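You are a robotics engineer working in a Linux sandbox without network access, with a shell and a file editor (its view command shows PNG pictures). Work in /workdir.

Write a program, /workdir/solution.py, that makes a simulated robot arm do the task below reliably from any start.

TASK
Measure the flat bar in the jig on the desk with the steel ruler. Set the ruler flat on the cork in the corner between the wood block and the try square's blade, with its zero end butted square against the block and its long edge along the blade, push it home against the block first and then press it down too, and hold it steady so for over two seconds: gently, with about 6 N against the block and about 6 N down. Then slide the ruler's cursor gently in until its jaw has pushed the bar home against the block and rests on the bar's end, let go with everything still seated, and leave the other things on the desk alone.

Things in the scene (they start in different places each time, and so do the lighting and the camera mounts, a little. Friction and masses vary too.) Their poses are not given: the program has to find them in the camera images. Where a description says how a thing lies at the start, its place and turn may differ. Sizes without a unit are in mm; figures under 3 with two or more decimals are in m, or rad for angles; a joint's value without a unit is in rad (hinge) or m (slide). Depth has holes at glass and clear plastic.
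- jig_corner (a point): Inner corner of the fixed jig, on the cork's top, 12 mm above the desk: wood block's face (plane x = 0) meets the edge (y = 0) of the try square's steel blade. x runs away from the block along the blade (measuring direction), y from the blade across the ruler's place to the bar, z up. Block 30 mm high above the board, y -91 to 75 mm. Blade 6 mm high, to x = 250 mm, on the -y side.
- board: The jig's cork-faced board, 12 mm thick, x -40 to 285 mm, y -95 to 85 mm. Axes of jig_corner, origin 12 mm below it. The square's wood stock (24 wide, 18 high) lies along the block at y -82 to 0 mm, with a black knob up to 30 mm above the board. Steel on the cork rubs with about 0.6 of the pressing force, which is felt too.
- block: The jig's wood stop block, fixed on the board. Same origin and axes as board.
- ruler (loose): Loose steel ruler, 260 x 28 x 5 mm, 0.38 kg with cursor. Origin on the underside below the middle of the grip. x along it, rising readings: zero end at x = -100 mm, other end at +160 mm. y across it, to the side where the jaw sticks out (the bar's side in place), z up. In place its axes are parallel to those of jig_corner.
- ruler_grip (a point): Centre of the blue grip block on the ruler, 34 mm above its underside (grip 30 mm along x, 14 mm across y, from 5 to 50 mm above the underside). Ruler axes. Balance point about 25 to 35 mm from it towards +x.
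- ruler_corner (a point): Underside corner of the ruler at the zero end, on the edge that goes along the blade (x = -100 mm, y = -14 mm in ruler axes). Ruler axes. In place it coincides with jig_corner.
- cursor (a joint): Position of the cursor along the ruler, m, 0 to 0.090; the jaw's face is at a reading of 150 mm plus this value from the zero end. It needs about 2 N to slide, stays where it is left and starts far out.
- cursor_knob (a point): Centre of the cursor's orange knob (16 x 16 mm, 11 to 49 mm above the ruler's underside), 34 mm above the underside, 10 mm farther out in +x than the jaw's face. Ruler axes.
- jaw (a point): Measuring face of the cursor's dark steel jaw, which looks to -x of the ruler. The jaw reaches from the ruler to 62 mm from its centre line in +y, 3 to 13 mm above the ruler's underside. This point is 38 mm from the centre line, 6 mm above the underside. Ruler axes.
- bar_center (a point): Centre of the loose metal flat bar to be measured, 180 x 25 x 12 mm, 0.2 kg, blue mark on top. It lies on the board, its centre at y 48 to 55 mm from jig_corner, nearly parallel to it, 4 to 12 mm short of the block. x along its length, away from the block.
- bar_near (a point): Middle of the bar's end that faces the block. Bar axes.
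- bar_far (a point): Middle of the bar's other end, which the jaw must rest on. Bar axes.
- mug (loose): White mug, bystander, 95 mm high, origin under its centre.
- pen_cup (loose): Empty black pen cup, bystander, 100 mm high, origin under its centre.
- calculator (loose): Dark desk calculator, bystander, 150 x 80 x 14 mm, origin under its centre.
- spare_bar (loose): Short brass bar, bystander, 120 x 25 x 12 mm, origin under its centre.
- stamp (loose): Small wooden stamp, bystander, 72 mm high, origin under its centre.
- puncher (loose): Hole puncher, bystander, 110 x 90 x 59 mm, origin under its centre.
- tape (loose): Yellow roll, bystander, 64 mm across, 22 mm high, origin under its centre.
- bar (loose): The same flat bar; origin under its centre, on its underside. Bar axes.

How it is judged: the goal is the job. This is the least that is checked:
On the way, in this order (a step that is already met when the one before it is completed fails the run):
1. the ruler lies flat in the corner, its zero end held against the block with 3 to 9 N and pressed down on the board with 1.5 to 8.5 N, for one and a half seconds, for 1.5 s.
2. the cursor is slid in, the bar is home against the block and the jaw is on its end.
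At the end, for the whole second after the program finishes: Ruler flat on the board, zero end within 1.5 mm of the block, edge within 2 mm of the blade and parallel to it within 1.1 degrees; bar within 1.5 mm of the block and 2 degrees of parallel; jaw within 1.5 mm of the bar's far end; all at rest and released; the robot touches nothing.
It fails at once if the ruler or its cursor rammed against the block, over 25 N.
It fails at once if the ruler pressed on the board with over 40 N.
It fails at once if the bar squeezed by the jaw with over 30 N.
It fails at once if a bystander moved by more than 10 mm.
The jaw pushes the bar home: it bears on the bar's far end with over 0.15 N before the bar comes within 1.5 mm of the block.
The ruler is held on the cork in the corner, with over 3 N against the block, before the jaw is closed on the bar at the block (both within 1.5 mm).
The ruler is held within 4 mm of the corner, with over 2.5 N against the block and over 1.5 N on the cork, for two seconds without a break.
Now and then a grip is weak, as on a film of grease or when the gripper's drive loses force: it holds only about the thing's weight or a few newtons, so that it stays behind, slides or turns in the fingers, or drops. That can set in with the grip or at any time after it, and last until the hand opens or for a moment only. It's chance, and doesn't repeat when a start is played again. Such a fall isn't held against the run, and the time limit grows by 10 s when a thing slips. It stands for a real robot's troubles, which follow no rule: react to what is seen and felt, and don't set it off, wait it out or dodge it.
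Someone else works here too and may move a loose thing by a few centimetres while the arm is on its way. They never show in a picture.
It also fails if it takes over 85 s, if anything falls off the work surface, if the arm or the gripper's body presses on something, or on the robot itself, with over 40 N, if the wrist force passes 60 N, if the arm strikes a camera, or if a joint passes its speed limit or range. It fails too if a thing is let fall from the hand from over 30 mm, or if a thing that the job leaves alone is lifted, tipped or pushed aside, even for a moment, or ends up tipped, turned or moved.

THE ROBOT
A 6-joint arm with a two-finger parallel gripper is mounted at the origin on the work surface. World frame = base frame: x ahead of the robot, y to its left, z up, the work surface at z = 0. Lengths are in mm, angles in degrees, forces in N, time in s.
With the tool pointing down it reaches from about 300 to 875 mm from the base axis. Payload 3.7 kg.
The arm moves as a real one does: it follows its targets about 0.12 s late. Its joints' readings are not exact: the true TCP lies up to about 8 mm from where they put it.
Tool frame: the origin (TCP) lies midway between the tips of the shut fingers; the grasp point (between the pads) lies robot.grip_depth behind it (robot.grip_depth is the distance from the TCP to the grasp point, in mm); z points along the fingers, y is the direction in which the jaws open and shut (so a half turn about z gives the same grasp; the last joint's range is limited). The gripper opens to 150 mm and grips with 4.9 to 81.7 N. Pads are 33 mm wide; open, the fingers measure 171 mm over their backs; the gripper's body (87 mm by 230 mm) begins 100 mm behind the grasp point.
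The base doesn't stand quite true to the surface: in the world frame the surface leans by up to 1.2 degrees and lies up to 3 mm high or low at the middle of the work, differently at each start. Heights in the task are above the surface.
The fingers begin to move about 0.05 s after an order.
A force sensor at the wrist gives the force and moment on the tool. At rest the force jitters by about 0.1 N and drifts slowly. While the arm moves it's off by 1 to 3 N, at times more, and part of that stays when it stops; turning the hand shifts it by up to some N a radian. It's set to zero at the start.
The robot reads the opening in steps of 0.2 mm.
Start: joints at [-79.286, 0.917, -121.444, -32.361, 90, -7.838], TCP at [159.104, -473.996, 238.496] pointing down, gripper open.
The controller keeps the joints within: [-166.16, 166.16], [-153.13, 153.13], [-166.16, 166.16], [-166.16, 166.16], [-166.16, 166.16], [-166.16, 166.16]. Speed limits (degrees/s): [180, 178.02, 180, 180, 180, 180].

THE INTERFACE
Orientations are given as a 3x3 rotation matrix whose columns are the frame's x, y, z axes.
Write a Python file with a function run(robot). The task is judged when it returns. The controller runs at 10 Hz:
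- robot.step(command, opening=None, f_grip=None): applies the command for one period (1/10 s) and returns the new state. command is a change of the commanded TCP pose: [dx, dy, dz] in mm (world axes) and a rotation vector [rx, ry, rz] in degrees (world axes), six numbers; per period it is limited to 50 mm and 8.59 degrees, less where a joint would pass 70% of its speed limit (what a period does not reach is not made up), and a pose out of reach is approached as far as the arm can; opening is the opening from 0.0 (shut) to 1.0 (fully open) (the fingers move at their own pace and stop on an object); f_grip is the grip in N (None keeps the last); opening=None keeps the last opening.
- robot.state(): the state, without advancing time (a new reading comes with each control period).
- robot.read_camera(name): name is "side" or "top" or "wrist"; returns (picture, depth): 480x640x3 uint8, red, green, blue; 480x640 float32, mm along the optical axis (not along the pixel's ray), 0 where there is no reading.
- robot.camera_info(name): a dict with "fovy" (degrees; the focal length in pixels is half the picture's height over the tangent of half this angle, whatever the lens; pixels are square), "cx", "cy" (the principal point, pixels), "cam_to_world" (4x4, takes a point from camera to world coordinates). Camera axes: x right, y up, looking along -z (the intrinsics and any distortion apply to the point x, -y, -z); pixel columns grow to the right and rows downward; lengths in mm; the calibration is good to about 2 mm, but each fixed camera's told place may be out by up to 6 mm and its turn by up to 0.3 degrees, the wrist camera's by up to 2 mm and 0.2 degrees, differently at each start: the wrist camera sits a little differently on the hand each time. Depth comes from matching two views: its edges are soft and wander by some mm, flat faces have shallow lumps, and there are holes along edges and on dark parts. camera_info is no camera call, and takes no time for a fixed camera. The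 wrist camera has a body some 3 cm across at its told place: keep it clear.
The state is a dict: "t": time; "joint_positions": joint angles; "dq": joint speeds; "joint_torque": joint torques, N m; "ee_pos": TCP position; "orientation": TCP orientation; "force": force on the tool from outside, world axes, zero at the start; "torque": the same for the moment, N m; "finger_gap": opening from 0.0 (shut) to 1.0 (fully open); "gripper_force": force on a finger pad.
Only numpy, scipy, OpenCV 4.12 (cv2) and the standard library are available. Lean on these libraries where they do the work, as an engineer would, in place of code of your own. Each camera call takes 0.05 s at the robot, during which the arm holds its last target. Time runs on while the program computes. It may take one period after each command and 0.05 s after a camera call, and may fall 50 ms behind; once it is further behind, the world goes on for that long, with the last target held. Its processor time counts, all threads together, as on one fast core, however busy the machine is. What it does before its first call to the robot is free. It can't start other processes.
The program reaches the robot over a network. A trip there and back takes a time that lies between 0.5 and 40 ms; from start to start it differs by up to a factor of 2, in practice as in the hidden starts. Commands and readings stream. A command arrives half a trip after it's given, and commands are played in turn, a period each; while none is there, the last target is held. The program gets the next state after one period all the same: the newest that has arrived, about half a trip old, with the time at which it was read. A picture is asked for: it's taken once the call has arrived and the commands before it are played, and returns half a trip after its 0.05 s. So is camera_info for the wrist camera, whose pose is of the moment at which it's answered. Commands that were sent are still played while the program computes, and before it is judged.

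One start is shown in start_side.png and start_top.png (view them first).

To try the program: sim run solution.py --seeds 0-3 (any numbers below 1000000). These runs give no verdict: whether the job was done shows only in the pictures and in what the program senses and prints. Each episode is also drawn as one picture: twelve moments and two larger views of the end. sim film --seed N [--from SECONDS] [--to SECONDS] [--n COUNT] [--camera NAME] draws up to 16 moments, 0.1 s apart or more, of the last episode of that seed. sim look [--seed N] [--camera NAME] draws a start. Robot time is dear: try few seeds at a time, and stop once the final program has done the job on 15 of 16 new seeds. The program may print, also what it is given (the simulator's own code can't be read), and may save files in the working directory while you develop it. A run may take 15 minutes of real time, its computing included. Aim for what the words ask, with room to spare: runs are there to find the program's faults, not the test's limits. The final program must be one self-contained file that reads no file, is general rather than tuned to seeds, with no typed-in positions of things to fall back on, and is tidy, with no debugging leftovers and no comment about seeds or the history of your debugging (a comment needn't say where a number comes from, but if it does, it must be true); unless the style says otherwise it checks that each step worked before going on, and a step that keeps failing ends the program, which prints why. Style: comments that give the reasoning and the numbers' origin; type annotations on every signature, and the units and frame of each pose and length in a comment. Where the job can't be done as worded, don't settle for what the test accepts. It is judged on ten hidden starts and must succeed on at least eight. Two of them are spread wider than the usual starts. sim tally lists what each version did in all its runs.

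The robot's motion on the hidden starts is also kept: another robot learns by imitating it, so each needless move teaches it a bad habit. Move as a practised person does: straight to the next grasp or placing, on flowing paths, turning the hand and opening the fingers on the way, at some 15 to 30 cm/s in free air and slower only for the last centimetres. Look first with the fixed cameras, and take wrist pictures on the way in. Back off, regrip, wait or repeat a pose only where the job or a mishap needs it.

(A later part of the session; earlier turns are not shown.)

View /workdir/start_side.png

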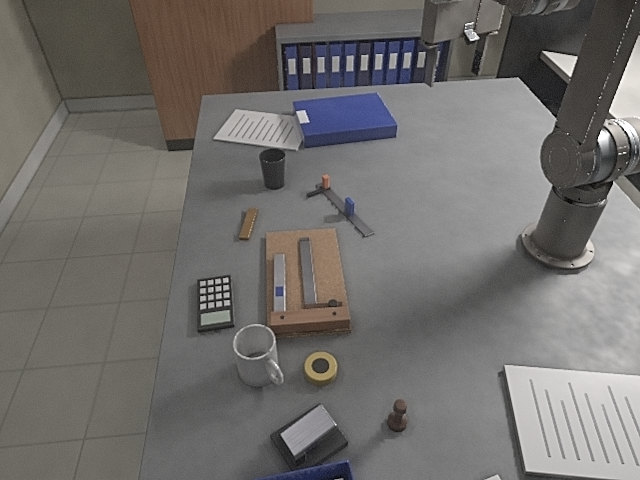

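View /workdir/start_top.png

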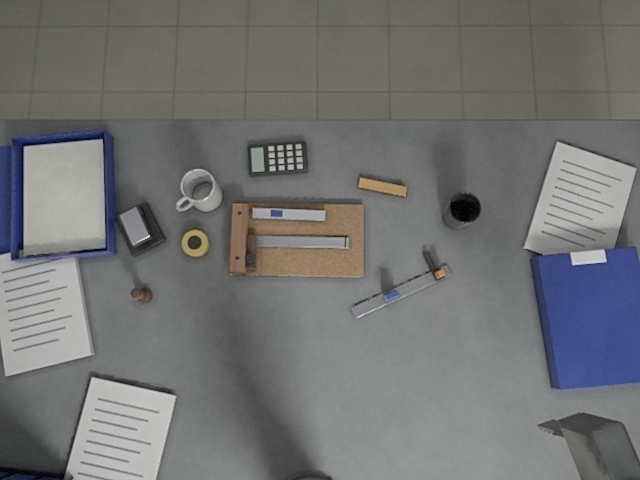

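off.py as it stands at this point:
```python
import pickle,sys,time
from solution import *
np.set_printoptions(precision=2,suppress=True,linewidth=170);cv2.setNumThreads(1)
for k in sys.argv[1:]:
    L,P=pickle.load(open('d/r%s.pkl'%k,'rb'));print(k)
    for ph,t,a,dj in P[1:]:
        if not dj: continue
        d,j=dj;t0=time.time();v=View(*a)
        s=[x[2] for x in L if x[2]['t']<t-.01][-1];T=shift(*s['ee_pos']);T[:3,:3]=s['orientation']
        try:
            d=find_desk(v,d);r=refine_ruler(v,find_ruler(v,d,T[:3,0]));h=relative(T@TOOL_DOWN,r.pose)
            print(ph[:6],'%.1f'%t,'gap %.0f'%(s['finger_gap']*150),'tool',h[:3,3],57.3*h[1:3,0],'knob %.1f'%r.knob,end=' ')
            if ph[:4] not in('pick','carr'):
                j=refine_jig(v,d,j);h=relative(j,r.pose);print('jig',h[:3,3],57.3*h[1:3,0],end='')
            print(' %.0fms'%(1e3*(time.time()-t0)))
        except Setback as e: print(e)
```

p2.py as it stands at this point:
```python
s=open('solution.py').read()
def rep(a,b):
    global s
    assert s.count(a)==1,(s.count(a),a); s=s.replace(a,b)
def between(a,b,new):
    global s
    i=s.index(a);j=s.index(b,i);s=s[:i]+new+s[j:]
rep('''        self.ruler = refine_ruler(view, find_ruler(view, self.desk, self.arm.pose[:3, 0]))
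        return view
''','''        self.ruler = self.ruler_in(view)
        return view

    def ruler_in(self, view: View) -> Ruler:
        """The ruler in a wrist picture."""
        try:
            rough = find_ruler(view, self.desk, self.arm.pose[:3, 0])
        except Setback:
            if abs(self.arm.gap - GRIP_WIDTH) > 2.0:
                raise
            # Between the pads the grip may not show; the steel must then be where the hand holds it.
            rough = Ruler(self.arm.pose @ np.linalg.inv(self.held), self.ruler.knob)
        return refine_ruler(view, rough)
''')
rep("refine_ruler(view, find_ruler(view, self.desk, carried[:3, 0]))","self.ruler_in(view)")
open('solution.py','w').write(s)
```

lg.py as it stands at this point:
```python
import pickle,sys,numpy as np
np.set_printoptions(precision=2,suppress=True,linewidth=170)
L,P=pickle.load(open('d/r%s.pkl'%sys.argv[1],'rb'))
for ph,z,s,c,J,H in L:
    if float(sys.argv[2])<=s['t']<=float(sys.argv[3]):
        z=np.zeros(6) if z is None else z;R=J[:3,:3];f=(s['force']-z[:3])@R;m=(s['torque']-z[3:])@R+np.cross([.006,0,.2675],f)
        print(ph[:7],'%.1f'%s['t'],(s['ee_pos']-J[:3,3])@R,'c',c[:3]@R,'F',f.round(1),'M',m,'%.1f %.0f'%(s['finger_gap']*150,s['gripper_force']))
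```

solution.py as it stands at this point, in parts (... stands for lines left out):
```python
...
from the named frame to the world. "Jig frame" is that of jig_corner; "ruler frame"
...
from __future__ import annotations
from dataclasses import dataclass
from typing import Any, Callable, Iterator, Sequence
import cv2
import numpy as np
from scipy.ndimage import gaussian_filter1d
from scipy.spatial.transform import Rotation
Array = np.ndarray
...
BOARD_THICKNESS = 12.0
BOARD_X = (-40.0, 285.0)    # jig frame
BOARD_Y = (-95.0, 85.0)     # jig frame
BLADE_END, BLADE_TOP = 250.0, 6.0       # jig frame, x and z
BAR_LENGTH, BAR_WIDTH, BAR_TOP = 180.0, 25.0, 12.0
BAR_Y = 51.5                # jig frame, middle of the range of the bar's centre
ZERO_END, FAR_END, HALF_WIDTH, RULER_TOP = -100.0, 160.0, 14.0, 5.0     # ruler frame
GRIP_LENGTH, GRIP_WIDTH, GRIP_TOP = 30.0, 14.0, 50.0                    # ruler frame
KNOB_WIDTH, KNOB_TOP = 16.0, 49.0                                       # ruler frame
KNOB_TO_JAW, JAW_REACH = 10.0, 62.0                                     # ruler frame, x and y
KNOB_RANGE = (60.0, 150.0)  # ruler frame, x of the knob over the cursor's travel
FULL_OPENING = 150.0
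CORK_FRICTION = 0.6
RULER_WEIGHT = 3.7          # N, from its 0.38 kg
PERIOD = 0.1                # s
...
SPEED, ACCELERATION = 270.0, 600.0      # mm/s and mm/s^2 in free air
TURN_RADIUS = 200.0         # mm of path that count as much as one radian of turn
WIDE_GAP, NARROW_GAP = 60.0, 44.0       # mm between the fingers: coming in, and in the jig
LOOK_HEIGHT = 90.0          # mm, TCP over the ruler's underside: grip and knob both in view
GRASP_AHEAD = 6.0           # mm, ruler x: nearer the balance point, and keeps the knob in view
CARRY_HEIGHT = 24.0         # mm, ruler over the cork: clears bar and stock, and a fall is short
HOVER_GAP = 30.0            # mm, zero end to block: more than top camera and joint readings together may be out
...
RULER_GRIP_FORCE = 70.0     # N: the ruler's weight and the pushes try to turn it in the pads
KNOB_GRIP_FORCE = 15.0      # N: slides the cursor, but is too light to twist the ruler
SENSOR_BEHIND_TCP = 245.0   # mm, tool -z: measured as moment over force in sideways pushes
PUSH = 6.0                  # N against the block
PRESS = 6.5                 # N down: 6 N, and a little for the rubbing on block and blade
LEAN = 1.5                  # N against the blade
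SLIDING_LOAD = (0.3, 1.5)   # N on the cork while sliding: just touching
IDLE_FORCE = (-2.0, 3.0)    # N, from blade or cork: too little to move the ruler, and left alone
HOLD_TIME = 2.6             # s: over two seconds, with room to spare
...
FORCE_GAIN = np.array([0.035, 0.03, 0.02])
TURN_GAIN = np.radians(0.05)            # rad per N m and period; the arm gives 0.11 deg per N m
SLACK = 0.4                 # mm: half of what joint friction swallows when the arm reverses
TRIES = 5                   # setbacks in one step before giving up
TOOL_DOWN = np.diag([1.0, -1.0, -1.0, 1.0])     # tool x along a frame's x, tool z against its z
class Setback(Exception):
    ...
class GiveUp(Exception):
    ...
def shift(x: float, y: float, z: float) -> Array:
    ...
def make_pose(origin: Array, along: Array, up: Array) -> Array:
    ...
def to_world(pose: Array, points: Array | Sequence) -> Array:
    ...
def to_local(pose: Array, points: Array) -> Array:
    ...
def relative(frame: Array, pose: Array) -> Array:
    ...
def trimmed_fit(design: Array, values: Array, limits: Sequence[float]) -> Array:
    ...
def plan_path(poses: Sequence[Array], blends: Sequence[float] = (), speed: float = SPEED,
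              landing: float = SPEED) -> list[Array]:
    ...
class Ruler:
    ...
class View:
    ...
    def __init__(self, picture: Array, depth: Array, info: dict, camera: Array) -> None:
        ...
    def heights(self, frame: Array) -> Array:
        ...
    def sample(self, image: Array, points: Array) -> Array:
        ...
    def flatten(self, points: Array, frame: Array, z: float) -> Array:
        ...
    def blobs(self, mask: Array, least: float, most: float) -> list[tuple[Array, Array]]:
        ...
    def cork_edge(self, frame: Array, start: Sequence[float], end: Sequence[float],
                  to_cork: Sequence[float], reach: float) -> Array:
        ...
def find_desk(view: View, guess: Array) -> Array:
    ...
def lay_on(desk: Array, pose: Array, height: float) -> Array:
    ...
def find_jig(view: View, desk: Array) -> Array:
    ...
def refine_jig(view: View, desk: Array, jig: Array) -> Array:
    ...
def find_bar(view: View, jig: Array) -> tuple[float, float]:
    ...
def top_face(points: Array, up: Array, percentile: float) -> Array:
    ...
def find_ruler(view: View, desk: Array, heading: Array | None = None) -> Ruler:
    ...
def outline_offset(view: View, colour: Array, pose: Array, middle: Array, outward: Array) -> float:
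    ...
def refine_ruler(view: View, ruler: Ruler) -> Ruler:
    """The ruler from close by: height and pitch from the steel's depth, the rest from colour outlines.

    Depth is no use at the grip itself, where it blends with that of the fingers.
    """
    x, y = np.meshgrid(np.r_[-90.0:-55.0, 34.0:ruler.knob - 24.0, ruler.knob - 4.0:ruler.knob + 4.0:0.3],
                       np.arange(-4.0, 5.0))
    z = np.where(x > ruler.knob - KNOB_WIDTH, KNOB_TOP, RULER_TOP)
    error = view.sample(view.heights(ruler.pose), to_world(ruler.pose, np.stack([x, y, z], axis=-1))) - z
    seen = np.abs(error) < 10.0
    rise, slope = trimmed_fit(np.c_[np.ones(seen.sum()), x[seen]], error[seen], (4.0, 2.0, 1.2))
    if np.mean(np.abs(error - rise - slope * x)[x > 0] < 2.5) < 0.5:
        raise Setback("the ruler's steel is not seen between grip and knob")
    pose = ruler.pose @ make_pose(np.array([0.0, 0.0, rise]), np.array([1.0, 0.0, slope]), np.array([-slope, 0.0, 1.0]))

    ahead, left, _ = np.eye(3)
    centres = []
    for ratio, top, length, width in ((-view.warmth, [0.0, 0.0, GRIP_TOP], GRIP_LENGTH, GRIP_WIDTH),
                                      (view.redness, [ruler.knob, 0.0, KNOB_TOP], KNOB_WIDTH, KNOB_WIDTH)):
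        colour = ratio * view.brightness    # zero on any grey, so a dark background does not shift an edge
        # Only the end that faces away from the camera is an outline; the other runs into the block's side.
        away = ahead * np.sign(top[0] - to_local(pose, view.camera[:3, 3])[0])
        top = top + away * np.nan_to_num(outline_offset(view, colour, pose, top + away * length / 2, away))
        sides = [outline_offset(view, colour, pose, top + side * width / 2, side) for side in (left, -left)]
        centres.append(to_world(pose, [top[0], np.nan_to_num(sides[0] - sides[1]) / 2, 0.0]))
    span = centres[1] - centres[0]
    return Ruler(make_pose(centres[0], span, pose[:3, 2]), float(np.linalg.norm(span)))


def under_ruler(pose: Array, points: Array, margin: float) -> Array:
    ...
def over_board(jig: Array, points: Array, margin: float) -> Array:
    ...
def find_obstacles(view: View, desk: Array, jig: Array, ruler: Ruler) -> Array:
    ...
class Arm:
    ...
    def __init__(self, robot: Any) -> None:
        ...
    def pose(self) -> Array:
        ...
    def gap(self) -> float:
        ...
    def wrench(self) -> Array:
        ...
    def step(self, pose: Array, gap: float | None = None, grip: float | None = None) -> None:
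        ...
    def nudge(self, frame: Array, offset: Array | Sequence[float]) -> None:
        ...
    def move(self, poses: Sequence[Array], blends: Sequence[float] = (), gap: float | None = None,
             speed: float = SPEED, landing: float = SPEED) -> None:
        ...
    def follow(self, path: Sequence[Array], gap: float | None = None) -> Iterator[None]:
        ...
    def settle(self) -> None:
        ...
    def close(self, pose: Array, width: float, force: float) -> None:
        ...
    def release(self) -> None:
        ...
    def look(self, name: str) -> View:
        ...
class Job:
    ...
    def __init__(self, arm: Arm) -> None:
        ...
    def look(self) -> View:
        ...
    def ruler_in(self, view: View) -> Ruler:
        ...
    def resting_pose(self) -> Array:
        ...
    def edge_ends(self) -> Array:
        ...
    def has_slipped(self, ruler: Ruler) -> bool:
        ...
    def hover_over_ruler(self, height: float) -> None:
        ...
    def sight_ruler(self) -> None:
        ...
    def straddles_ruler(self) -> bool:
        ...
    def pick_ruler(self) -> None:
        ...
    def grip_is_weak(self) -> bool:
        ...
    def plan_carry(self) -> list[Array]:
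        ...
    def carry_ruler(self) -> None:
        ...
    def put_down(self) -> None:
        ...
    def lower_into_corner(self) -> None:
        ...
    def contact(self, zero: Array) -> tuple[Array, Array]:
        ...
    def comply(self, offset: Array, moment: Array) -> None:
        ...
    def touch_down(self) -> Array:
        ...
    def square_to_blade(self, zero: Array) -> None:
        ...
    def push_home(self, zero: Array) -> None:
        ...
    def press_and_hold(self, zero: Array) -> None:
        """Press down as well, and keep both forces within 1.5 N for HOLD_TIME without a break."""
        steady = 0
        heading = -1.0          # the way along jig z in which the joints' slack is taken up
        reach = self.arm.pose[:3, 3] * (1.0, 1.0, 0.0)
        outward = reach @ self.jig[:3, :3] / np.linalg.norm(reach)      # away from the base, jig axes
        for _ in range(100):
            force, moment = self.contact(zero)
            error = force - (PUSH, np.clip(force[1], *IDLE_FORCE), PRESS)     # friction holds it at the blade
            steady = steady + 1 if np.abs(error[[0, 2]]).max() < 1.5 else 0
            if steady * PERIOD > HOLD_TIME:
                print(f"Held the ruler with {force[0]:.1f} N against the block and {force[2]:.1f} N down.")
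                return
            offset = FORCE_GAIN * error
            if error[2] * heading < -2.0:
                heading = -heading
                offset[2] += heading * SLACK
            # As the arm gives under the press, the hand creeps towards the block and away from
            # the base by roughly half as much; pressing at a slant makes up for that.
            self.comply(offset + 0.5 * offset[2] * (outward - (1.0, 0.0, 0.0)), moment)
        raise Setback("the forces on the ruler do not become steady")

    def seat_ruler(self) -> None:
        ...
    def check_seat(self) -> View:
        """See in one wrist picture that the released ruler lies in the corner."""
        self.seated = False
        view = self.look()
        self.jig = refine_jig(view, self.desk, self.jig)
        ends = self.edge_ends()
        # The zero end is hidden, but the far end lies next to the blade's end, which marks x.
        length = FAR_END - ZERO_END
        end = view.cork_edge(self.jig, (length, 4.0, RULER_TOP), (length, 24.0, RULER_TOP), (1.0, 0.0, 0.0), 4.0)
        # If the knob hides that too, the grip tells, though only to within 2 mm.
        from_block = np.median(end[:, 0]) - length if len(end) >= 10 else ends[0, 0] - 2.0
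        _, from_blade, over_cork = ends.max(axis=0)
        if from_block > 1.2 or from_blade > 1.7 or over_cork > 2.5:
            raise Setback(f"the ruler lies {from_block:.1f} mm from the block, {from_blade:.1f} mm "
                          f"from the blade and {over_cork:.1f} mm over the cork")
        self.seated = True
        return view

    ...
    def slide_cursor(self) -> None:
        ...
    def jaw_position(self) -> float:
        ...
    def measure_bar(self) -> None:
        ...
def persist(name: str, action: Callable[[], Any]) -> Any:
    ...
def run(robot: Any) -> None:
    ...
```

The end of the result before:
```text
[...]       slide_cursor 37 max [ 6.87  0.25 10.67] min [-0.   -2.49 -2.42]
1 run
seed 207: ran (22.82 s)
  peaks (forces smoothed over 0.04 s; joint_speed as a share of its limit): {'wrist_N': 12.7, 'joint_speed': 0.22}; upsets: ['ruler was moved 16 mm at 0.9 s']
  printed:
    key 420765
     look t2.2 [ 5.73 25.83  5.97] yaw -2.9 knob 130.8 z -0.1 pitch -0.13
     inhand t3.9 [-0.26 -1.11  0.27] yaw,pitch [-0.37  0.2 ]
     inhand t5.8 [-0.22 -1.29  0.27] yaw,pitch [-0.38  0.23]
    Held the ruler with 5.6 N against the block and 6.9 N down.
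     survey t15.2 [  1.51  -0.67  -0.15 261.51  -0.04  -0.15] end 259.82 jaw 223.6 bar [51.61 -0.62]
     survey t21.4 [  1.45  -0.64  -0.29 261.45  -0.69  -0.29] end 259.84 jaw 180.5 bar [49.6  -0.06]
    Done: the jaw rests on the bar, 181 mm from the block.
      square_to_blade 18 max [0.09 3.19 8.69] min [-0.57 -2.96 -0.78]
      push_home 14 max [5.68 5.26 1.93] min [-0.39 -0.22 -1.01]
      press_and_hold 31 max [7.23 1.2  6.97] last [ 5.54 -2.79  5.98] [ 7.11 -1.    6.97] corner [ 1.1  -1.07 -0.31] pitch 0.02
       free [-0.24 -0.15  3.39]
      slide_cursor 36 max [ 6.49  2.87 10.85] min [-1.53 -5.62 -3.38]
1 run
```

```bash
cd /workdir; python3 off.py 393154 | head -7; python3 - <<'E'
import pickle
from solution import *
np.set_printoptions(precision=1,suppress=True,linewidth=200)
L,P=pickle.load(open('d/r393154.pkl','rb'));R=[]
for i in (3,4):
    v=View(*P[i][2]);d,j=P[i][3];d=find_desk(v,d);j=lay_on(d,j,12)
    for y in BOARD_Y: print(v.cork_edge(j,(70.,y,0),(265.,y,0),(0,-np.sign(y),0),22.)[:,:2].T)
    R.append(np.hstack([P[i][2][0][...,::-1],cv2.applyColorMap(np.clip(128+v.warmth*600,0,255).astype('u1'),cv2.COLORMAP_TURBO)])[:390])
cv2.imwrite('a.png',cv2.resize(np.vstack(R),None,fx=1.5,fy=1.5))
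E
```

View /workdir/a.png

```text
393154
pick_r 2.4 gap 60 tool [-19.86  17.72 -86.9 ] [0.28 0.11] knob 143.3  22ms
carry_ 4.1 gap 14 tool [ -5.91   1.99 -21.67] [-0.09 -0.18] knob 144.3  17ms
lower_ 6.4 gap 14 tool [ -5.96   2.17 -21.69] [-0.14 -0.13] knob 144.2 jig [128.1   11.73  22.16] [0.39 0.05] 18ms
seat_r 17.6 gap 44 tool [ -3.49   5.61 -20.91] [-1.38  0.31] knob 144.0 jig [100.88  16.77   0.09] [-1.22 -0.09] 16ms
pick_r 17.8 gap 44 tool [ -3.57   5.58 -21.26] [-1.39  0.36] knob 144.1  14ms
lower_ 18.7 gap 14 tool [ -6.74   1.99 -22.87] [ 0.04 -0.22] knob 144.4 jig [100.92  16.81   0.07] [-1.19 -0.06] 18ms
[[ 70.   76.7  83.4  90.2  96.9 103.6 110.3 117.1 123.8 130.5 137.2 144.  150.7 157.4 164.1 170.9 177.6 184.3 191.  197.8 204.5 211.2 217.9 224.7 231.4 238.1 244.8 251.6 258.3 265. ]
 [-88.6 -88.8 -88.8 -88.8 -88.9 -88.9 -88.9 -89.2 -89.3 -89.2 -89.3 -89.3 -89.3 -89.4 -89.5 -89.5 -89.6 -89.8 -89.9 -89.7 -89.9 -89.9 -90.  -90.1 -90.2 -90.1 -90.4 -90.4 -90.6 -90.6]]
[[ 70.   76.7  83.4  90.2  96.9 103.6 110.3 117.1 123.8 130.5 137.2 144.  150.7 157.4 164.1 170.9 177.6 184.3 191.  197.8 204.5 211.2 217.9 224.7 231.4 238.1 244.8 251.6 258.3 265. ]
 [ 92.1  92.1  92.   91.8  91.7  91.6  91.5  91.4  91.3  91.2  91.2  91.1  91.1  91.1  90.9  90.7  90.8  90.6  90.7  90.7  90.8  90.7  90.7  90.6  90.6  90.6  90.3  90.1  90.1  89.7]]
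[[ 70.   76.7  83.4  90.2  96.9 103.6 110.3 117.1 123.8 130.5 137.2 144.  150.7 157.4 164.1 170.9 177.6 184.3 191.  197.8 204.5 211.2 217.9 224.7 231.4 238.1 244.8 251.6 258.3]
 [-95.  -95.2 -95.1 -94.9 -95.  -95.  -95.  -95.  -95.  -95.1 -95.1 -94.9 -95.1 -95.  -95.1 -95.  -95.1 -95.  -95.2 -95.  -95.  -95.  -95.  -95.2 -95.1 -95.1 -95.2 -95.2 -95.2]]
[[ 70.   76.7  83.4  90.2  96.9 103.6 110.3 117.1 123.8 130.5 137.2 144.  150.7 157.4 164.1 170.9 177.6 184.3 191.  197.8 204.5 211.2 217.9 224.7 231.4 238.1 244.8 251.6 258.3]
 [ 85.1  85.2  85.2  85.1  85.2  85.1  85.1  85.2  85.2  85.1  85.1  85.2  85.1  85.1  85.3  85.1  85.2  85.4  85.2  85.5  85.3  85.4  85.4  85.2  85.   85.1  85.1  85.   85.1]]
```

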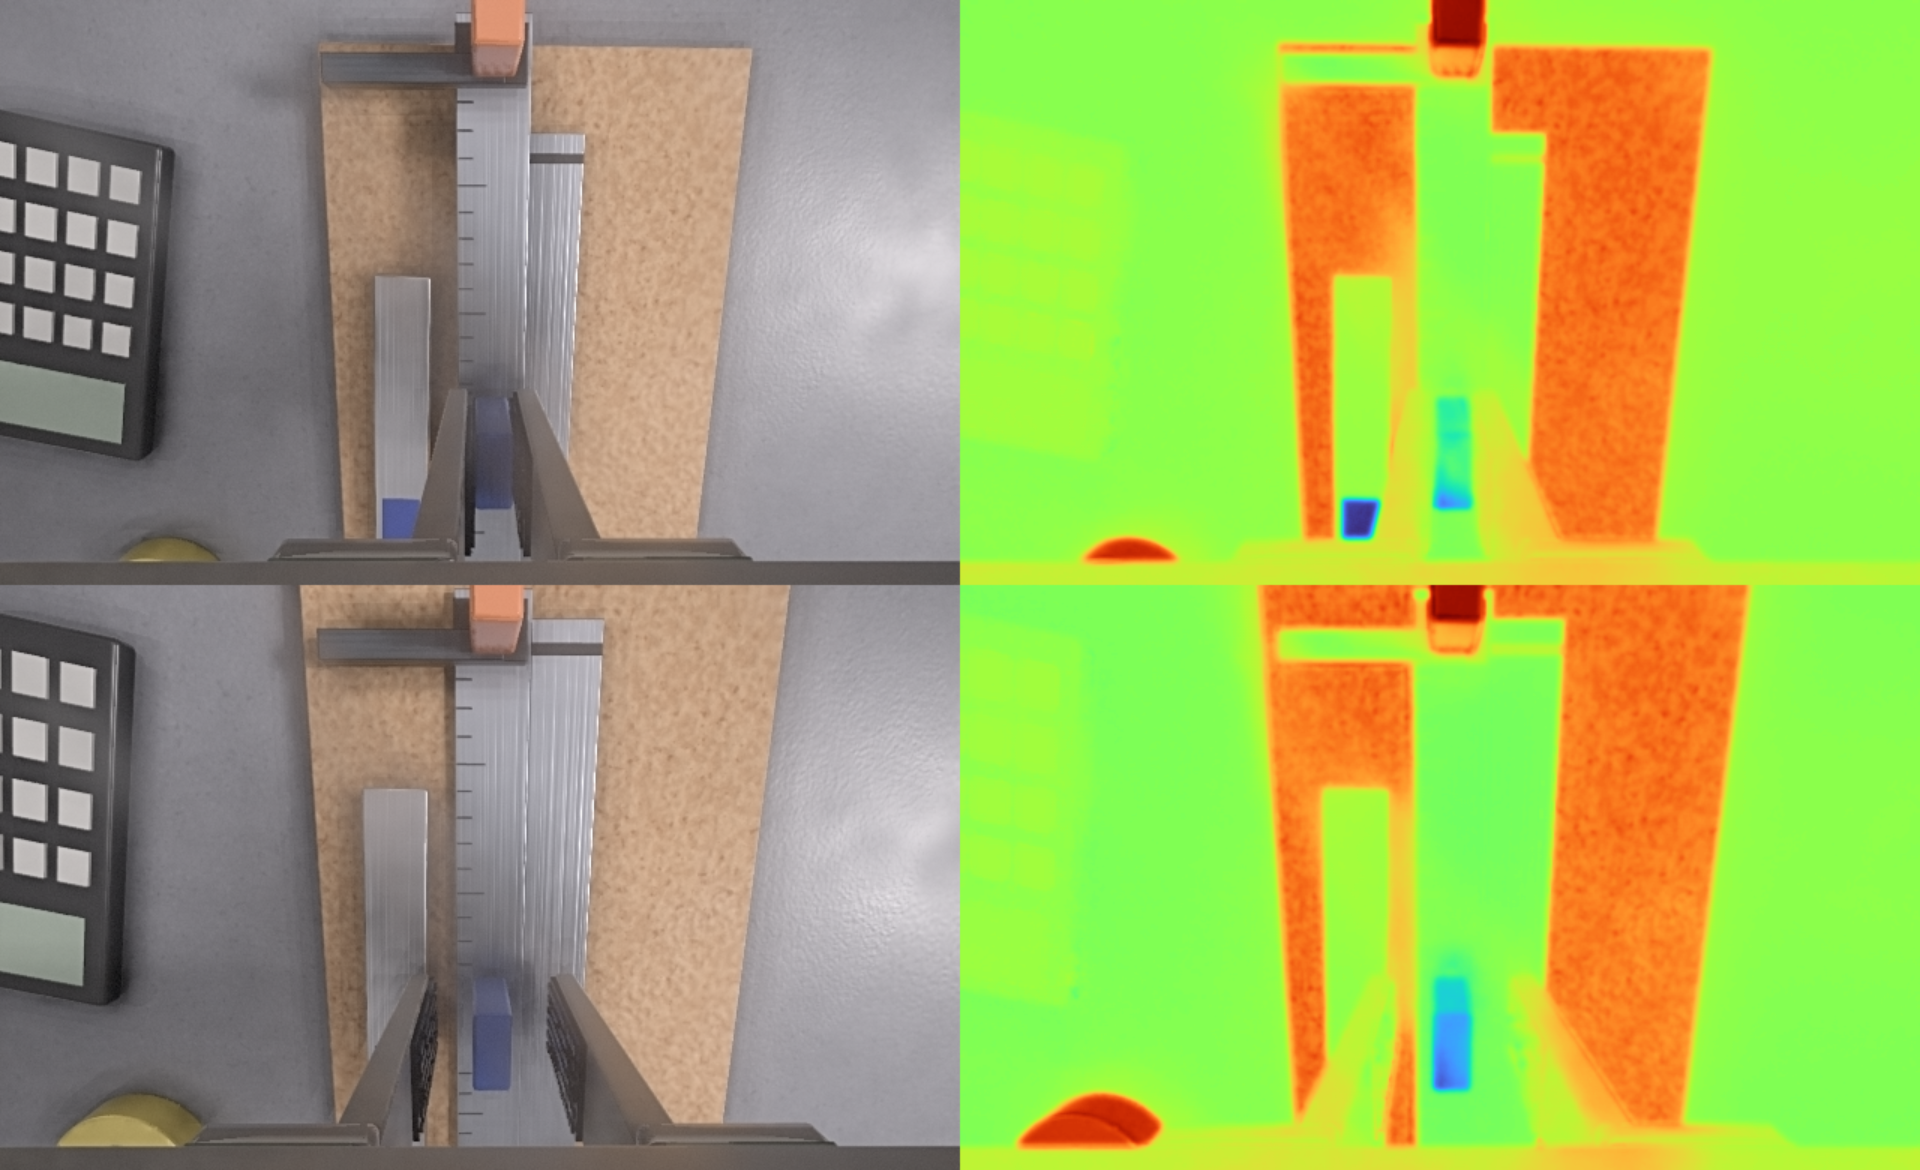

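```bash
cd /workdir; cat p1.py - > p2.py <<'E'
rep('''        colour = ratio * view.brightness    # zero on any grey, so a dark background does not shift an edge
''','''        # Zero on any grey and on the opposite hue, so edges in the background do not count.
        colour = np.maximum(ratio, 0.0) * view.brightness
''')
rep("len(end) >= 10","len(end) >= 24")
open('solution.py','w').write(s)
E
ks=$(ls d/r*.pkl | sed 's/d\/r//;s/.pkl//'); python3 off.py $ks > o1.txt; python3 p2.py;  python3 off.py $ks > o2.txt; for f in o1 o2; do grep -c ^the $f.txt; done; grep -e ^seat -e ^meas o2.txt | sed 's/tool.*knob/knob/' ; python3 lg.py 382297 12.4 17.5
```

```text
14
14
seat_r 18.3 gap 44 knob 120.8 jig [100.91  13.53  -0.02] [0.05 0.02] 18ms
measur 24.4 gap 100 knob 89.9 jig [100.91  13.65  -0.08] [-0.06 -0.01] 20ms
seat_r 18.5 gap 44 knob 116.3 jig [99.19 13.92  0.06] [0.07 0.1 ] 19ms
measur 24.7 gap 100 knob 90.7 jig [99.29 13.51  0.04] [0.4  0.19] 19ms
seat_r 14.9 gap 44 knob 120.3 jig [100.22  13.96  -0.05] [0.02 0.09] 18ms
measur 21.1 gap 100 knob 90.3 jig [100.28  13.54  -0.15] [0.07 0.11] 20ms
seat_r 19.4 gap 44 knob 136.7 jig [101.69  13.78  -0.16] [-0.07 -0.03] 19ms
measur 25.7 gap 100 knob 89.1 jig [101.98  13.83  -0.31] [-0.09 -0.04] 17ms
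seat_r 14.6 gap 44 knob 116.4 jig [100.85  13.8   -0.11] [0.34 0.03] 18ms
measur 20.6 gap 100 knob 89.5 jig [100.75  13.46   0.01] [0.13 0.05] 20ms
seat_r 20.7 gap 44 knob 125.9 jig [101.26  13.74  -0.22] [-0.05  0.03] 22ms
measur 27.2 gap 100 knob 89.4 jig [101.48  13.56  -0.29] [0.05 0.03] 18ms
seat_r 16.7 gap 44 knob 138.4 jig [101.36  13.92  -0.04] [-0.03 -0.02] 18ms
measur 23.2 gap 100 knob 89.2 jig [101.24  13.72   0.23] [-0.02 -0.27] 19ms
seat_r 15.3 gap 44 knob 126.5 jig [100.51  13.49   0.09] [ 0.15 -0.05] 18ms
measur 21.8 gap 100 knob 90.1 jig [100.76  13.09   0.11] [ 0.3  -0.08] 20ms
seat_r 19.9 gap 44 knob 140.3 jig [101.4   13.49  -0.13] [-0.01 -0.08] 20ms
measur 26.2 gap 100 knob 89.1 jig [101.51  13.42  -0.07] [-0.05 -0.21] 19ms
seat_r 15.8 gap 44 knob 125.0 jig [102.12  13.77  -0.11] [-0.12 -0.12] 17ms
measur 22.2 gap 100 knob 88.6 jig [102.02  13.55  -0.13] [-0.16 -0.32] 19ms
seat_r 16.8 gap 44 knob 140.2 jig [101.2   14.11   0.01] [ 0.03 -0.04] 19ms
measur 23.3 gap 100 knob 89.5 jig [101.11  13.92  -0.03] [-0.06 -0.03] 18ms
seat_r 19.6 gap 44 knob 122.1 jig [101.6   14.04  -0.04] [ 0.06 -0.11] 20ms
measur 26.2 gap 100 knob 88.9 jig [101.5   14.05  -0.36] [-0.11 -0.03] 18ms
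seat_r 17.6 gap 44 knob 143.9 jig [100.88  13.77   0.09] [-0.03 -0.09] 18ms
seat_r 31.4 gap 44 knob 144.2 jig [100.8  14.3   0. ] [-0.02 -0.05] 19ms
seat_r 43.3 gap 44 knob 144.2 jig [100.72  14.01   0.01] [-0.01 -0.04] 18ms
seat_r 55.0 gap 44 knob 144.0 jig [100.88  14.4    0.09] [ 0.04 -0.09] 20ms
seat_r 69.8 gap 44 knob 144.2 jig [100.94  13.99   0.08] [-0.11 -0.06] 20ms
seat_r 17.7 gap 44 knob 113.0 jig [101.24  13.73  -0.13] [0.19 0.03] 18ms
measur 23.7 gap 100 knob 89.4 jig [101.38  13.11  -0.21] [0.18 0.03] 18ms
seat_r 15.6 gap 44 knob 142.7 jig [101.22  13.61  -0.1 ] [ 0.14 -0.06] 18ms
measur 22.1 gap 100 knob 89.0 jig [101.23  13.14   0.05] [ 0.15 -0.14] 18ms
seat_r 16.0 gap 44 knob 114.4 jig [100.99  13.77  -0.03] [ 0.13 -0.09] 17ms
measur 22.0 gap 100 knob 89.1 jig [100.93  13.61   0.26] [-0.05 -0.38] 17ms
seat_r 15.4 gap 44 knob 118.2 jig [101.58  14.2   -0.05] [-0.04 -0.07] 18ms
measur 21.6 gap 100 knob 89.0 jig [101.66  13.56  -0.14] [-0.14 -0.08] 17ms
seat_r 15.3 gap 44 knob 132.1 jig [101.48  13.57  -0.15] [ 0.14 -0.08] 18ms
measur 21.5 gap 100 knob 89.1 jig [101.45  13.34  -0.29] [-0.01 -0.14] 18ms
seat_r 18.7 gap 44 knob 131.3 jig [101.69  13.9   -0.01] [-0.07 -0.08] 19ms
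measur 24.5 gap 100 knob 89.3 jig [101.55  13.78  -0.07] [ 0.02 -0.12] 19ms
seat_r 27.0 gap 44 knob 141.6 jig [100.03  13.85  -0.04] [-0.03  0.06] 19ms
measur 33.5 gap 100 knob 90.0 jig [100.21  13.79   0.02] [-0.07 -0.01] 18ms
seat_r 16.5 gap 44 knob 144.1 jig [100.47  14.15  -0.02] [ 0.11 -0.03] 17ms
measur 23.3 gap 100 knob 89.8 jig [100.24  13.43  -0.06] [ 0.18 -0.01] 18ms
push_ho 12.4 [106.99  10.52  21.9 ] c [-0.35  0.03 -0.  ] F [2.9 3.3 1.1] M [ 0.    0.03 -0.01] 13.7 70
push_ho 12.5 [107.    10.54  21.74] c [-0.12  0.04 -0.  ] F [6.1 1.9 4. ] M [0.01 0.28 0.  ] 13.7 70
press_a 12.6 [107.    10.56  21.73] c [ 0.05 -0.02 -0.05] F [7.1 1.2 6.1] M [-0.08  0.25  0.02] 13.7 70
press_a 12.7 [107.    10.56  21.74] c [ 0.05 -0.   -0.01] F [7.3 1.2 6.3] M [-0.08  0.28  0.03] 13.7 70
press_a 12.8 [106.99  10.56  21.73] c [ 0.05 -0.   -0.  ] F [7.2 1.1 6.5] M [-0.04  0.26  0.02] 13.7 70
press_a 12.9 [107.    10.55  21.73] c [ 0.05  0.   -0.  ] F [7.5 1.1 7.6] M [-0.1   0.3   0.03] 13.7 70
press_a 13.0 [107.    10.56  21.73] c [0.04 0.01 0.02] F [7.6 0.7 8.8] M [-0.05  0.25  0.02] 13.7 70
press_a 13.1 [107.    10.57  21.73] c [-0.31  0.17  0.44] F [7.7 0.7 8.7] M [-0.04  0.29  0.  ] 13.7 70
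press_a 13.2 [107.    10.56  21.72] c [0.03 0.02 0.04] F [7.6 0.5 9. ] M [-0.02  0.26  0.02] 13.7 70
press_a 13.3 [107.    10.56  21.72] c [0.02 0.02 0.05] F [7.6 0.5 8.9] M [-0.    0.21  0.  ] 13.7 70
press_a 13.4 [107.    10.55  21.72] c [0.02 0.02 0.05] F [8.2 0.8 8.8] M [-0.03  0.32  0.01] 13.7 70
press_a 13.5 [106.99  10.56  21.73] c [0.05 0.02 0.04] F [8.1 1.  8.6] M [-0.05  0.23 -0.01] 13.7 70
press_a 13.6 [106.99  10.56  21.73] c [0.04 0.02 0.04] F [8.3 1.  8.6] M [-0.03  0.25 -0.02] 13.7 70
press_a 13.7 [106.99  10.56  21.73] c [0.05 0.02 0.04] F [8.7 1.3 8.8] M [-0.07  0.31 -0.04] 13.7 70
press_a 13.8 [106.99  10.56  21.72] c [0.06 0.02 0.04] F [8.9 0.9 9. ] M [-0.08  0.34 -0.04] 13.7 70
press_a 13.9 [106.99  10.57  21.72] c [0.07 0.02 0.05] F [ 8.9 -0.   9.8] M [ 0.02  0.28 -0.05] 13.7 70
press_a 14.0 [106.98  10.58  21.71] c [0.05 0.03 0.06] F [ 9.4 -0.7 10.6] M [ 0.03  0.35 -0.04] 13.7 70
press_a 14.1 [106.98  10.57  21.72] c [0.06 0.03 0.08] F [8.3 0.2 8.6] M [-0.04  0.25 -0.06] 13.7 70
press_a 14.2 [106.98  10.58  21.72] c [0.05 0.02 0.04] F [7.5 0.6 7. ] M [ 0.05  0.21 -0.05] 13.7 70
press_a 14.3 [106.98  10.57  21.73] c [0.05 0.   0.01] F [6.4 1.  6.3] M [ 0.05  0.05 -0.05] 13.7 70
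press_a 14.4 [106.98  10.57  21.72] c [ 0.02 -0.   -0.  ] F [6.  1.3 5.8] M [ 0.04  0.01 -0.06] 13.7 70
press_a 14.5 [106.98  10.57  21.72] c [ 0.01 -0.01 -0.01] F [6.2 1.3 6. ] M [ 0.05  0.1  -0.05] 13.7 70
press_a 14.6 [106.98  10.56  21.72] c [ 0.01 -0.   -0.01] F [6.  1.5 6.5] M [ 0.02  0.06 -0.05] 13.7 70
press_a 14.7 [106.98  10.56  21.72] c [ 0. -0. -0.] F [5.7 1.5 5.8] M [ 0.06  0.03 -0.03] 13.7 70
press_a 14.8 [106.98  10.56  21.72] c [ 0.   -0.01 -0.01] F [5.7 1.9 4.7] M [ 0.06  0.11 -0.04] 13.7 70
press_a 14.9 [106.98  10.56  21.72] c [ 0.02 -0.01 -0.04] F [5.4 2.3 3.8] M [ 0.01  0.05 -0.04] 13.7 70
press_a 15.0 [106.98  10.55  21.73] c [ 0.35 -0.18 -0.45] F [4.9 3.1 1.6] M [-0.02  0.08 -0.04] 13.7 70
press_a 15.1 [106.97  10.53  21.83] c [ 0.04 -0.03 -0.1 ] F [ 2.9  3.9 -1.3] M [ 0.03 -0.14 -0.04] 13.7 70
press_a 15.2 [106.97  10.54  21.83] c [ 0.02 -0.03 -0.15] F [ 3.2  3.4 -0.4] M [ 0.05 -0.13 -0.04] 13.7 70
press_a 15.3 [106.98  10.53  21.8 ] c [ 0.01 -0.04 -0.14] F [ 3.2  3.5 -0.7] M [ 0.05 -0.15 -0.05] 13.7 70
press_a 15.4 [106.98  10.54  21.78] c [ 0.02 -0.04 -0.14] F [3.7 2.8 1.2] M [ 0.01 -0.11 -0.04] 13.7 70
press_a 15.5 [106.98  10.55  21.76] c [ 0.   -0.04 -0.1 ] F [3.8 2.2 2.3] M [-0.04 -0.15 -0.03] 13.7 70
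press_a 15.6 [106.96  10.56  21.72] c [-0.01 -0.03 -0.08] F [3.3 1.7 3.1] M [ 0.03 -0.31 -0.03] 13.7 70
press_a 15.7 [106.96  10.58  21.7 ] c [-0.04 -0.03 -0.07] F [4.4 0.8 5.7] M [-0.05 -0.21 -0.02] 13.7 70
press_a 15.8 [106.96  10.58  21.69] c [-0.04 -0.01 -0.02] F [ 5.3 -0.5  8.2] M [ 0.02 -0.21 -0.02] 13.7 70
press_a 15.9 [106.96  10.59  21.69] c [-0.06  0.01  0.03] F [ 5.4 -0.4  8.7] M [-0.05 -0.21 -0.02] 13.7 70
press_a 16.0 [106.96  10.58  21.69] c [-0.39  0.17  0.44] F [ 5.4 -0.6  8.2] M [ 0.   -0.21 -0.02] 13.7 70
press_a 16.1 [106.96  10.58  21.68] c [-0.05  0.01  0.04] F [ 5.3 -0.6 10.4] M [ 0.02 -0.23 -0.  ] 13.7 70
press_a 16.2 [106.96  10.59  21.68] c [-0.09  0.03  0.08] F [ 6.1 -2.  13.2] M [ 0.03 -0.22  0.01] 13.7 70
press_a 16.3 [106.97  10.59  21.68] c [-0.11  0.05  0.13] F [ 6.4 -2.1 13. ] M [ 0.03 -0.12  0.04] 13.7 70
press_a 16.4 [106.97  10.59  21.69] c [-0.09  0.05  0.13] F [ 5.9 -1.9 11.7] M [ 0.06 -0.18  0.05] 13.7 70
press_a 16.5 [106.97  10.59  21.69] c [-0.09  0.04  0.1 ] F [ 5.8 -1.4 10.1] M [ 0.09 -0.12  0.05] 13.7 70
press_a 16.6 [106.97  10.58  21.7 ] c [-0.07  0.03  0.07] F [ 6.1 -1.   8.9] M [ 0.08 -0.02  0.06] 13.7 70
press_a 16.7 [106.98  10.58  21.7 ] c [-0.04  0.02  0.05] F [ 6.1 -0.6  8.4] M [0.04 0.01 0.06] 13.7 70
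press_a 16.8 [106.98  10.58  21.71] c [-0.03  0.01  0.04] F [ 6.  -0.7  7.7] M [0.13 0.01 0.06] 13.7 70
press_a 16.9 [106.98  10.58  21.71] c [-0.02  0.01  0.02] F [ 5.8 -0.6  7.3] M [ 0.16 -0.05  0.05] 13.7 70
press_a 17.0 [106.98  10.57  21.71] c [-0.02  0.01  0.02] F [ 5.8 -0.3  7.2] M [ 0.08 -0.04  0.05] 13.7 70
press_a 17.1 [106.98  10.58  21.71] c [-0.02  0.01  0.01] F [ 5.8 -0.3  6.8] M [ 0.11 -0.03  0.06] 13.7 70
press_a 17.2 [106.98  10.58  21.71] c [-0.01  0.    0.01] F [ 6.1 -0.1  6.9] M [0.06 0.03 0.06] 13.7 70
press_a 17.3 [106.98  10.58  21.71] c [-0.    0.    0.01] F [ 5.9 -0.2  6.6] M [ 0.07 -0.01  0.04] 13.7 70
press_a 17.4 [106.98  10.58  21.71] c [-0.01  0.    0.  ] F [ 6.  -0.2  6.6] M [0.11 0.01 0.04] 13.7 70
press_a 17.5 [106.98  10.58  21.71] c [-0.  0.  0.] F [ 6.  -0.1  6.6] M [0.08 0.01 0.04] 13.7 70
```

```bash
cd /workdir; cat p1.py - > p2.py <<'E'
between("        heading = -1.0 ","        reach = self","")
between("            if error[2] * heading","            # As the arm gives","")
rep("0.5 * offset[2] *","0.5 * min(offset[2], 0.0) *")
open('solution.py','w').write(s)
E
python3 p2.py; cat solution.py hooks.py > dev.py; for s in 301 308; do sim run dev.py --seeds $s | grep -v -e drawn -e inhand; done
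```

```text
seed 301: ran (28.46 s)
  peaks (forces smoothed over 0.04 s; joint_speed as a share of its limit): {'wrist_N': 9.37, 'joint_speed': 0.27}; upsets: ['ruler was moved 23 mm at 1.2 s']
  printed:
    key 393154
     look t2.3 [-13.83  17.98   4.09] yaw 0.3 knob 143.3 z -0.1 pitch 0.02
    Held the ruler with 5.9 N against the block and 6.2 N down.
     survey t20.5 [  0.71  -0.06   0.03 260.71  -0.38   0.03] end 0 jaw 235.0 bar [55.69 -1.51]
     survey t27.1 [  0.84   0.17   0.19 260.84  -1.05   0.19] end 260.17 jaw 180.6 bar [54.17 -1.18]
    Done: the jaw rests on the bar, 181 mm from the block.
      square_to_blade 12 max [0.78 4.34 6.26] min [-0.42 -1.47 -0.45]
      push_home 17 max [6.04 5.82 1.28] min [-0.14 -0.32 -1.25]
      press_and_hold 85 max [ 7.51  4.74 12.4 ] last [5.13 2.22 5.95] [6.15 2.98 6.79] corner [ 0.57 -0.44  0.27] pitch -0.07
       free [0.21 0.02 3.59]
      slide_cursor 40 max [6.67 1.6  4.64] min [-0.61 -0.64 -3.05]
1 run
seed 308: ran (28.81 s)
  peaks (forces smoothed over 0.04 s; joint_speed as a share of its limit): {'wrist_N': 9.6, 'joint_speed': 0.28}; upsets: ['ruler was moved 21 mm at 1.4 s']
  printed:
    key 382297
     look t2.7 [24.27 21.56 10.19] yaw -1.8 knob 140.3 z -0.1 pitch -0.05
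    Held the ruler with 5.9 N against the block and 6.7 N down.
     survey t21.1 [  1.42  -0.31  -0.08 261.42  -0.47  -0.08] end 0 jaw 231.8 bar [54.01 -1.43]
     survey t27.4 [  1.5    0.12   0.04 261.5   -0.38   0.04] end 260.03 jaw 180.6 bar [52.4  -0.93]
    Done: the jaw rests on the bar, 181 mm from the block.
      square_to_blade 21 max [0.92 5.36 6.55] min [-0.93 -1.4  -0.92]
      push_home 11 max [6.09 6.03 4.05] min [-0.07  1.9  -0.89]
      press_and_hold 82 max [7.74 2.12 8.79] last [5.41 1.08 6.14] [6.07 1.7  7.11] corner [ 1.13 -1.68 -0.03] pitch -0.08
       free [ 0.21 -0.02  3.63]
      slide_cursor 37 max [7.91 1.06 8.86] min [-0.21 -2.56 -2.69]
1 run
```

```bash
cd /workdir; python3 lg.py 393154 11 18.2 | awk 'NR%2'; echo; python3 lg.py 382297 12.4 18.6 | awk 'NR%2'
```

```text
push_ho 11.1 [106.62  11.98  22.08] c [-0.35 -0.05 -0.  ] F [ 1.6 -0.1  0.1] M [ 0.02  0.16 -0.  ] 13.7 70
push_ho 11.3 [106.58  11.99  22.11] c [-0.12 -0.06 -0.  ] F [ 3.7 -0.3  0.5] M [0.03 0.21 0.04] 13.7 70
push_ho 11.5 [106.55  11.96  22.1 ] c [-0.05 -0.06 -0.  ] F [5.3 0.8 1.3] M [0.04 0.18 0.04] 13.7 70
press_a 11.7 [106.55  11.94  22.09] c [ 0.05 -0.05 -0.11] F [5.9 1.4 0.9] M [0.03 0.21 0.05] 13.7 70
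press_a 11.9 [106.54  11.93  22.09] c [ 0.05 -0.05 -0.11] F [6.2 1.6 1.1] M [-0.03  0.21  0.04] 13.7 70
press_a 12.1 [106.54  11.93  22.09] c [ 0.06 -0.06 -0.12] F [6.4 1.7 0.8] M [-0.08  0.16  0.03] 13.7 70
press_a 12.3 [106.53  11.92  22.1 ] c [ 0.07 -0.06 -0.11] F [7.  1.2 1.2] M [0.02 0.25 0.  ] 13.7 70
press_a 12.5 [106.53  11.92  22.11] c [ 0.08 -0.05 -0.11] F [7.5 1.2 1.1] M [-0.02  0.3  -0.02] 13.7 70
press_a 12.7 [106.53  11.9   22.09] c [ 0.08 -0.05 -0.11] F [6.7 1.1 0.8] M [ 0.09  0.19 -0.04] 13.7 70
press_a 12.9 [106.53  11.89  22.07] c [ 0.07 -0.06 -0.12] F [6.  1.7 0.5] M [-0.    0.07 -0.03] 13.7 70
press_a 13.1 [106.53  11.85  22.04] c [ 0.05 -0.06 -0.13] F [ 6.1  1.9 -0.1] M [ 0.    0.15 -0.01] 13.7 70
press_a 13.3 [106.56  11.84  21.91] c [ 0.04 -0.06 -0.12] F [5.4 1.1 2. ] M [-0.06  0.1  -0.01] 13.7 70
press_a 13.5 [106.55  11.86  21.86] c [ 0.01 -0.04 -0.08] F [ 5.1 -0.1  5.1] M [-0.14  0.05 -0.05] 13.7 70
press_a 13.7 [106.55  11.91  21.82] c [-0.08 -0.03  0.08] F [ 3.6 -3.5 11.5] M [-0.1  -0.08 -0.04] 13.7 70
press_a 13.9 [106.55  11.91  21.82] c [-0.09 -0.04  0.11] F [ 3.5 -2.9 11.7] M [-0.13 -0.15 -0.05] 13.7 70
press_a 14.1 [106.55  11.9   21.81] c [-0.09 -0.01  0.11] F [ 3.5 -2.4 12.2] M [-0.13 -0.18 -0.03] 13.7 70
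press_a 14.3 [106.55  11.9   21.82] c [-0.08 -0.01  0.11] F [ 3.8 -2.3 12.2] M [-0.1  -0.12 -0.02] 13.7 70
press_a 14.5 [106.55  11.89  21.81] c [-0.08  0.    0.11] F [ 4.  -2.  12.4] M [-0.11 -0.09  0.  ] 13.7 70
press_a 14.7 [106.55  11.87  21.83] c [-0.07  0.    0.09] F [4.7 0.1 9.2] M [-0.18 -0.    0.03] 13.7 70
press_a 14.9 [106.55  11.81  21.86] c [-0.06  0.    0.04] F [5.4 3.1 6.3] M [-0.04 -0.02  0.07] 13.7 70
press_a 15.1 [106.55  11.8   21.87] c [ 0.01  0.02 -0.03] F [5.9 4.5 5.2] M [-0.13 -0.03  0.08] 13.7 70
press_a 15.3 [106.54  11.79  21.86] c [ 0.03  0.03 -0.03] F [5.9 4.4 4.9] M [-0.09 -0.04  0.08] 13.7 70
press_a 15.5 [106.54  11.8   21.87] c [ 0.03  0.02 -0.03] F [6.1 4.6 5.1] M [-0.12  0.02  0.08] 13.7 70
press_a 15.7 [106.54  11.8   21.87] c [ 0.02  0.02 -0.04] F [6.1 4.4 5.2] M [-0.07  0.01  0.07] 13.7 70
press_a 15.9 [106.54  11.8   21.87] c [ 0.02  0.03 -0.03] F [6.3 4.5 4.9] M [-0.1   0.08  0.09] 13.7 70
press_a 16.1 [106.55  11.8   21.88] c [ 0.02  0.03 -0.03] F [6.  4.5 5. ] M [-0.09 -0.02  0.08] 13.7 70
press_a 16.3 [106.55  11.79  21.87] c [ 0.02  0.02 -0.03] F [6.2 4.4 4.8] M [-0.07  0.06  0.07] 13.7 70
press_a 16.5 [106.54  11.79  21.87] c [ 0.02  0.02 -0.03] F [6.1 4.2 4.8] M [-0.01  0.01  0.05] 13.7 70
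press_a 16.7 [106.55  11.8   21.87] c [ 0.01  0.04 -0.03] F [6.1 4.4 4.8] M [-0.07  0.03  0.02] 13.7 70
press_a 16.9 [106.55  11.8   21.87] c [ 0.03  0.03 -0.04] F [6.1 4.3 5.1] M [-0.05  0.02  0.01] 13.7 70
press_a 17.1 [106.55  11.81  21.87] c [ 0.02  0.01 -0.04] F [6.2 3.9 4.9] M [-0.05  0.1   0.02] 13.7 70
press_a 17.3 [106.54  11.81  21.87] c [ 0.01  0.01 -0.04] F [6.  3.6 4.8] M [-0.07  0.03 -0.  ] 13.7 70
press_a 17.5 [106.55  11.82  21.87] c [ 0.01 -0.   -0.04] F [5.8 3.  5.7] M [-0.02  0.03 -0.02] 13.7 70
press_a 17.7 [106.55  11.82  21.86] c [-0.01 -0.   -0.01] F [5.4 2.4 6.5] M [-0.06 -0.04 -0.02] 13.7 70
press_a 17.9 [106.55  11.82  21.86] c [-0.03 -0.    0.  ] F [5.2 2.5 6.4] M [-0.1  -0.08 -0.02] 13.7 70
press_a 18.1 [106.55  11.82  21.86] c [-0.02 -0.   -0.  ] F [5.5 2.3 6.6] M [-0.02 -0.01 -0.03] 13.7 70

push_ho 12.4 [106.99  10.52  21.9 ] c [-0.35  0.03 -0.  ] F [2.9 3.3 1.1] M [ 0.    0.03 -0.01] 13.7 70
press_a 12.6 [107.    10.56  21.73] c [ 0.05 -0.02 -0.05] F [7.1 1.2 6.1] M [-0.08  0.25  0.02] 13.7 70
press_a 12.8 [106.99  10.56  21.73] c [ 0.05 -0.   -0.  ] F [7.2 1.1 6.5] M [-0.04  0.26  0.02] 13.7 70
press_a 13.0 [107.    10.56  21.73] c [0.06 0.   0.02] F [7.6 0.7 8.8] M [-0.05  0.25  0.02] 13.7 70
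press_a 13.2 [107.    10.56  21.73] c [0.07 0.   0.04] F [7.6 0.4 8. ] M [-0.02  0.25  0.  ] 13.7 70
press_a 13.4 [106.99  10.54  21.74] c [ 0.06 -0.    0.01] F [7.4 1.7 4.8] M [-0.01  0.29 -0.02] 13.7 70
press_a 13.6 [106.99  10.55  21.74] c [ 0.06 -0.01 -0.04] F [6.6 1.9 4.7] M [-0.01  0.15 -0.04] 13.7 70
press_a 13.8 [106.98  10.55  21.73] c [ 0.04 -0.01 -0.03] F [6.5 1.9 5.2] M [-0.08  0.2  -0.05] 13.7 70
press_a 14.0 [106.98  10.55  21.72] c [ 0.03 -0.01 -0.02] F [6.4 1.7 5.7] M [-0.02  0.2  -0.04] 13.7 70
press_a 14.2 [106.98  10.56  21.72] c [ 0.02 -0.01 -0.01] F [5.9 1.5 5.9] M [-0.02  0.1  -0.04] 13.7 70
press_a 14.4 [106.98  10.56  21.72] c [-0.01 -0.   -0.01] F [5.4 1.5 5.9] M [-0.03 -0.05 -0.06] 13.7 70
press_a 14.6 [106.98  10.56  21.72] c [ 0.   -0.   -0.01] F [5.9 1.4 6.7] M [-0.06  0.02 -0.05] 13.7 70
press_a 14.8 [106.98  10.56  21.72] c [-0.   -0.    0.01] F [6.3 0.9 6.9] M [-0.    0.09 -0.05] 13.7 70
press_a 15.0 [106.97  10.56  21.71] c [ 0.01 -0.    0.  ] F [6.3 1.2 6.7] M [-0.08  0.08 -0.05] 13.7 70
press_a 15.2 [106.97  10.56  21.72] c [ 0.   -0.   -0.01] F [5.5 1.9 5.4] M [-0.05  0.01 -0.04] 13.7 70
press_a 15.4 [106.97  10.56  21.72] c [ 0.01 -0.01 -0.03] F [6.3 1.7 6.7] M [-0.07  0.08 -0.04] 13.7 70
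press_a 15.6 [106.97  10.56  21.72] c [ 0.01 -0.   -0.  ] F [5.8 1.5 6.7] M [-0.05 -0.04 -0.04] 13.7 70
press_a 15.8 [106.97  10.55  21.71] c [-0. -0.  0.] F [5.8 1.4 6.5] M [-0.04  0.01 -0.03] 13.7 70
press_a 16.0 [106.98  10.55  21.71] c [-0.01 -0.    0.01] F [5.8 1.4 6.3] M [-0.05  0.01 -0.03] 13.7 70
press_a 16.2 [106.97  10.55  21.71] c [-0.01 -0.    0.01] F [5.6 1.4 6.6] M [-0.06 -0.03 -0.04] 13.7 70
press_a 16.4 [106.98  10.56  21.71] c [ 0. -0.  0.] F [5.7 1.5 6.6] M [-0.07 -0.02 -0.03] 13.7 70
press_a 16.6 [106.97  10.56  21.72] c [-0.01 -0.    0.  ] F [6.  1.4 6.5] M [-0.07  0.07 -0.02] 13.7 70
press_a 16.8 [106.97  10.56  21.71] c [ 0. -0.  0.] F [5.9 1.3 6.6] M [-0.03  0.05 -0.02] 13.7 70
press_a 17.0 [106.97  10.55  21.71] c [-0.01 -0.    0.  ] F [5.9 1.6 6.7] M [-0.08  0.   -0.03] 13.7 70
press_a 17.2 [106.98  10.55  21.71] c [-0. -0. -0.] F [6.1 1.7 6.7] M [-0.1   0.06 -0.02] 13.7 70
press_a 17.4 [106.97  10.55  21.71] c [-0. -0. -0.] F [5.9 1.5 6.5] M [-0.06  0.02 -0.03] 13.7 70
press_a 17.6 [106.97  10.56  21.72] c [ 0. -0. -0.] F [6.  1.5 6.8] M [-0.06  0.   -0.03] 13.7 70
press_a 17.8 [106.96  10.55  21.72] c [ 0.02 -0.    0.01] F [6.1 1.7 6.5] M [-0.09  0.02 -0.03] 13.7 70
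press_a 18.0 [106.97  10.55  21.72] c [ 0.03 -0.   -0.01] F [5.5 2.  5. ] M [-0.02 -0.02 -0.03] 13.7 70
press_a 18.2 [106.97  10.55  21.71] c [ 0.02 -0.01 -0.02] F [5.8 1.7 6.1] M [-0.08  0.01 -0.03] 13.7 70
press_a 18.4 [106.96  10.55  21.71] c [-0.01 -0.   -0.  ] F [5.8 1.5 6.5] M [-0.06 -0.02 -0.01] 13.7 70
press_a 18.6 [106.97  10.56  21.71] c [ 0.   -0.    0.01] F [6.  1.4 7. ] M [-0.04  0.02 -0.03] 13.7 70
```

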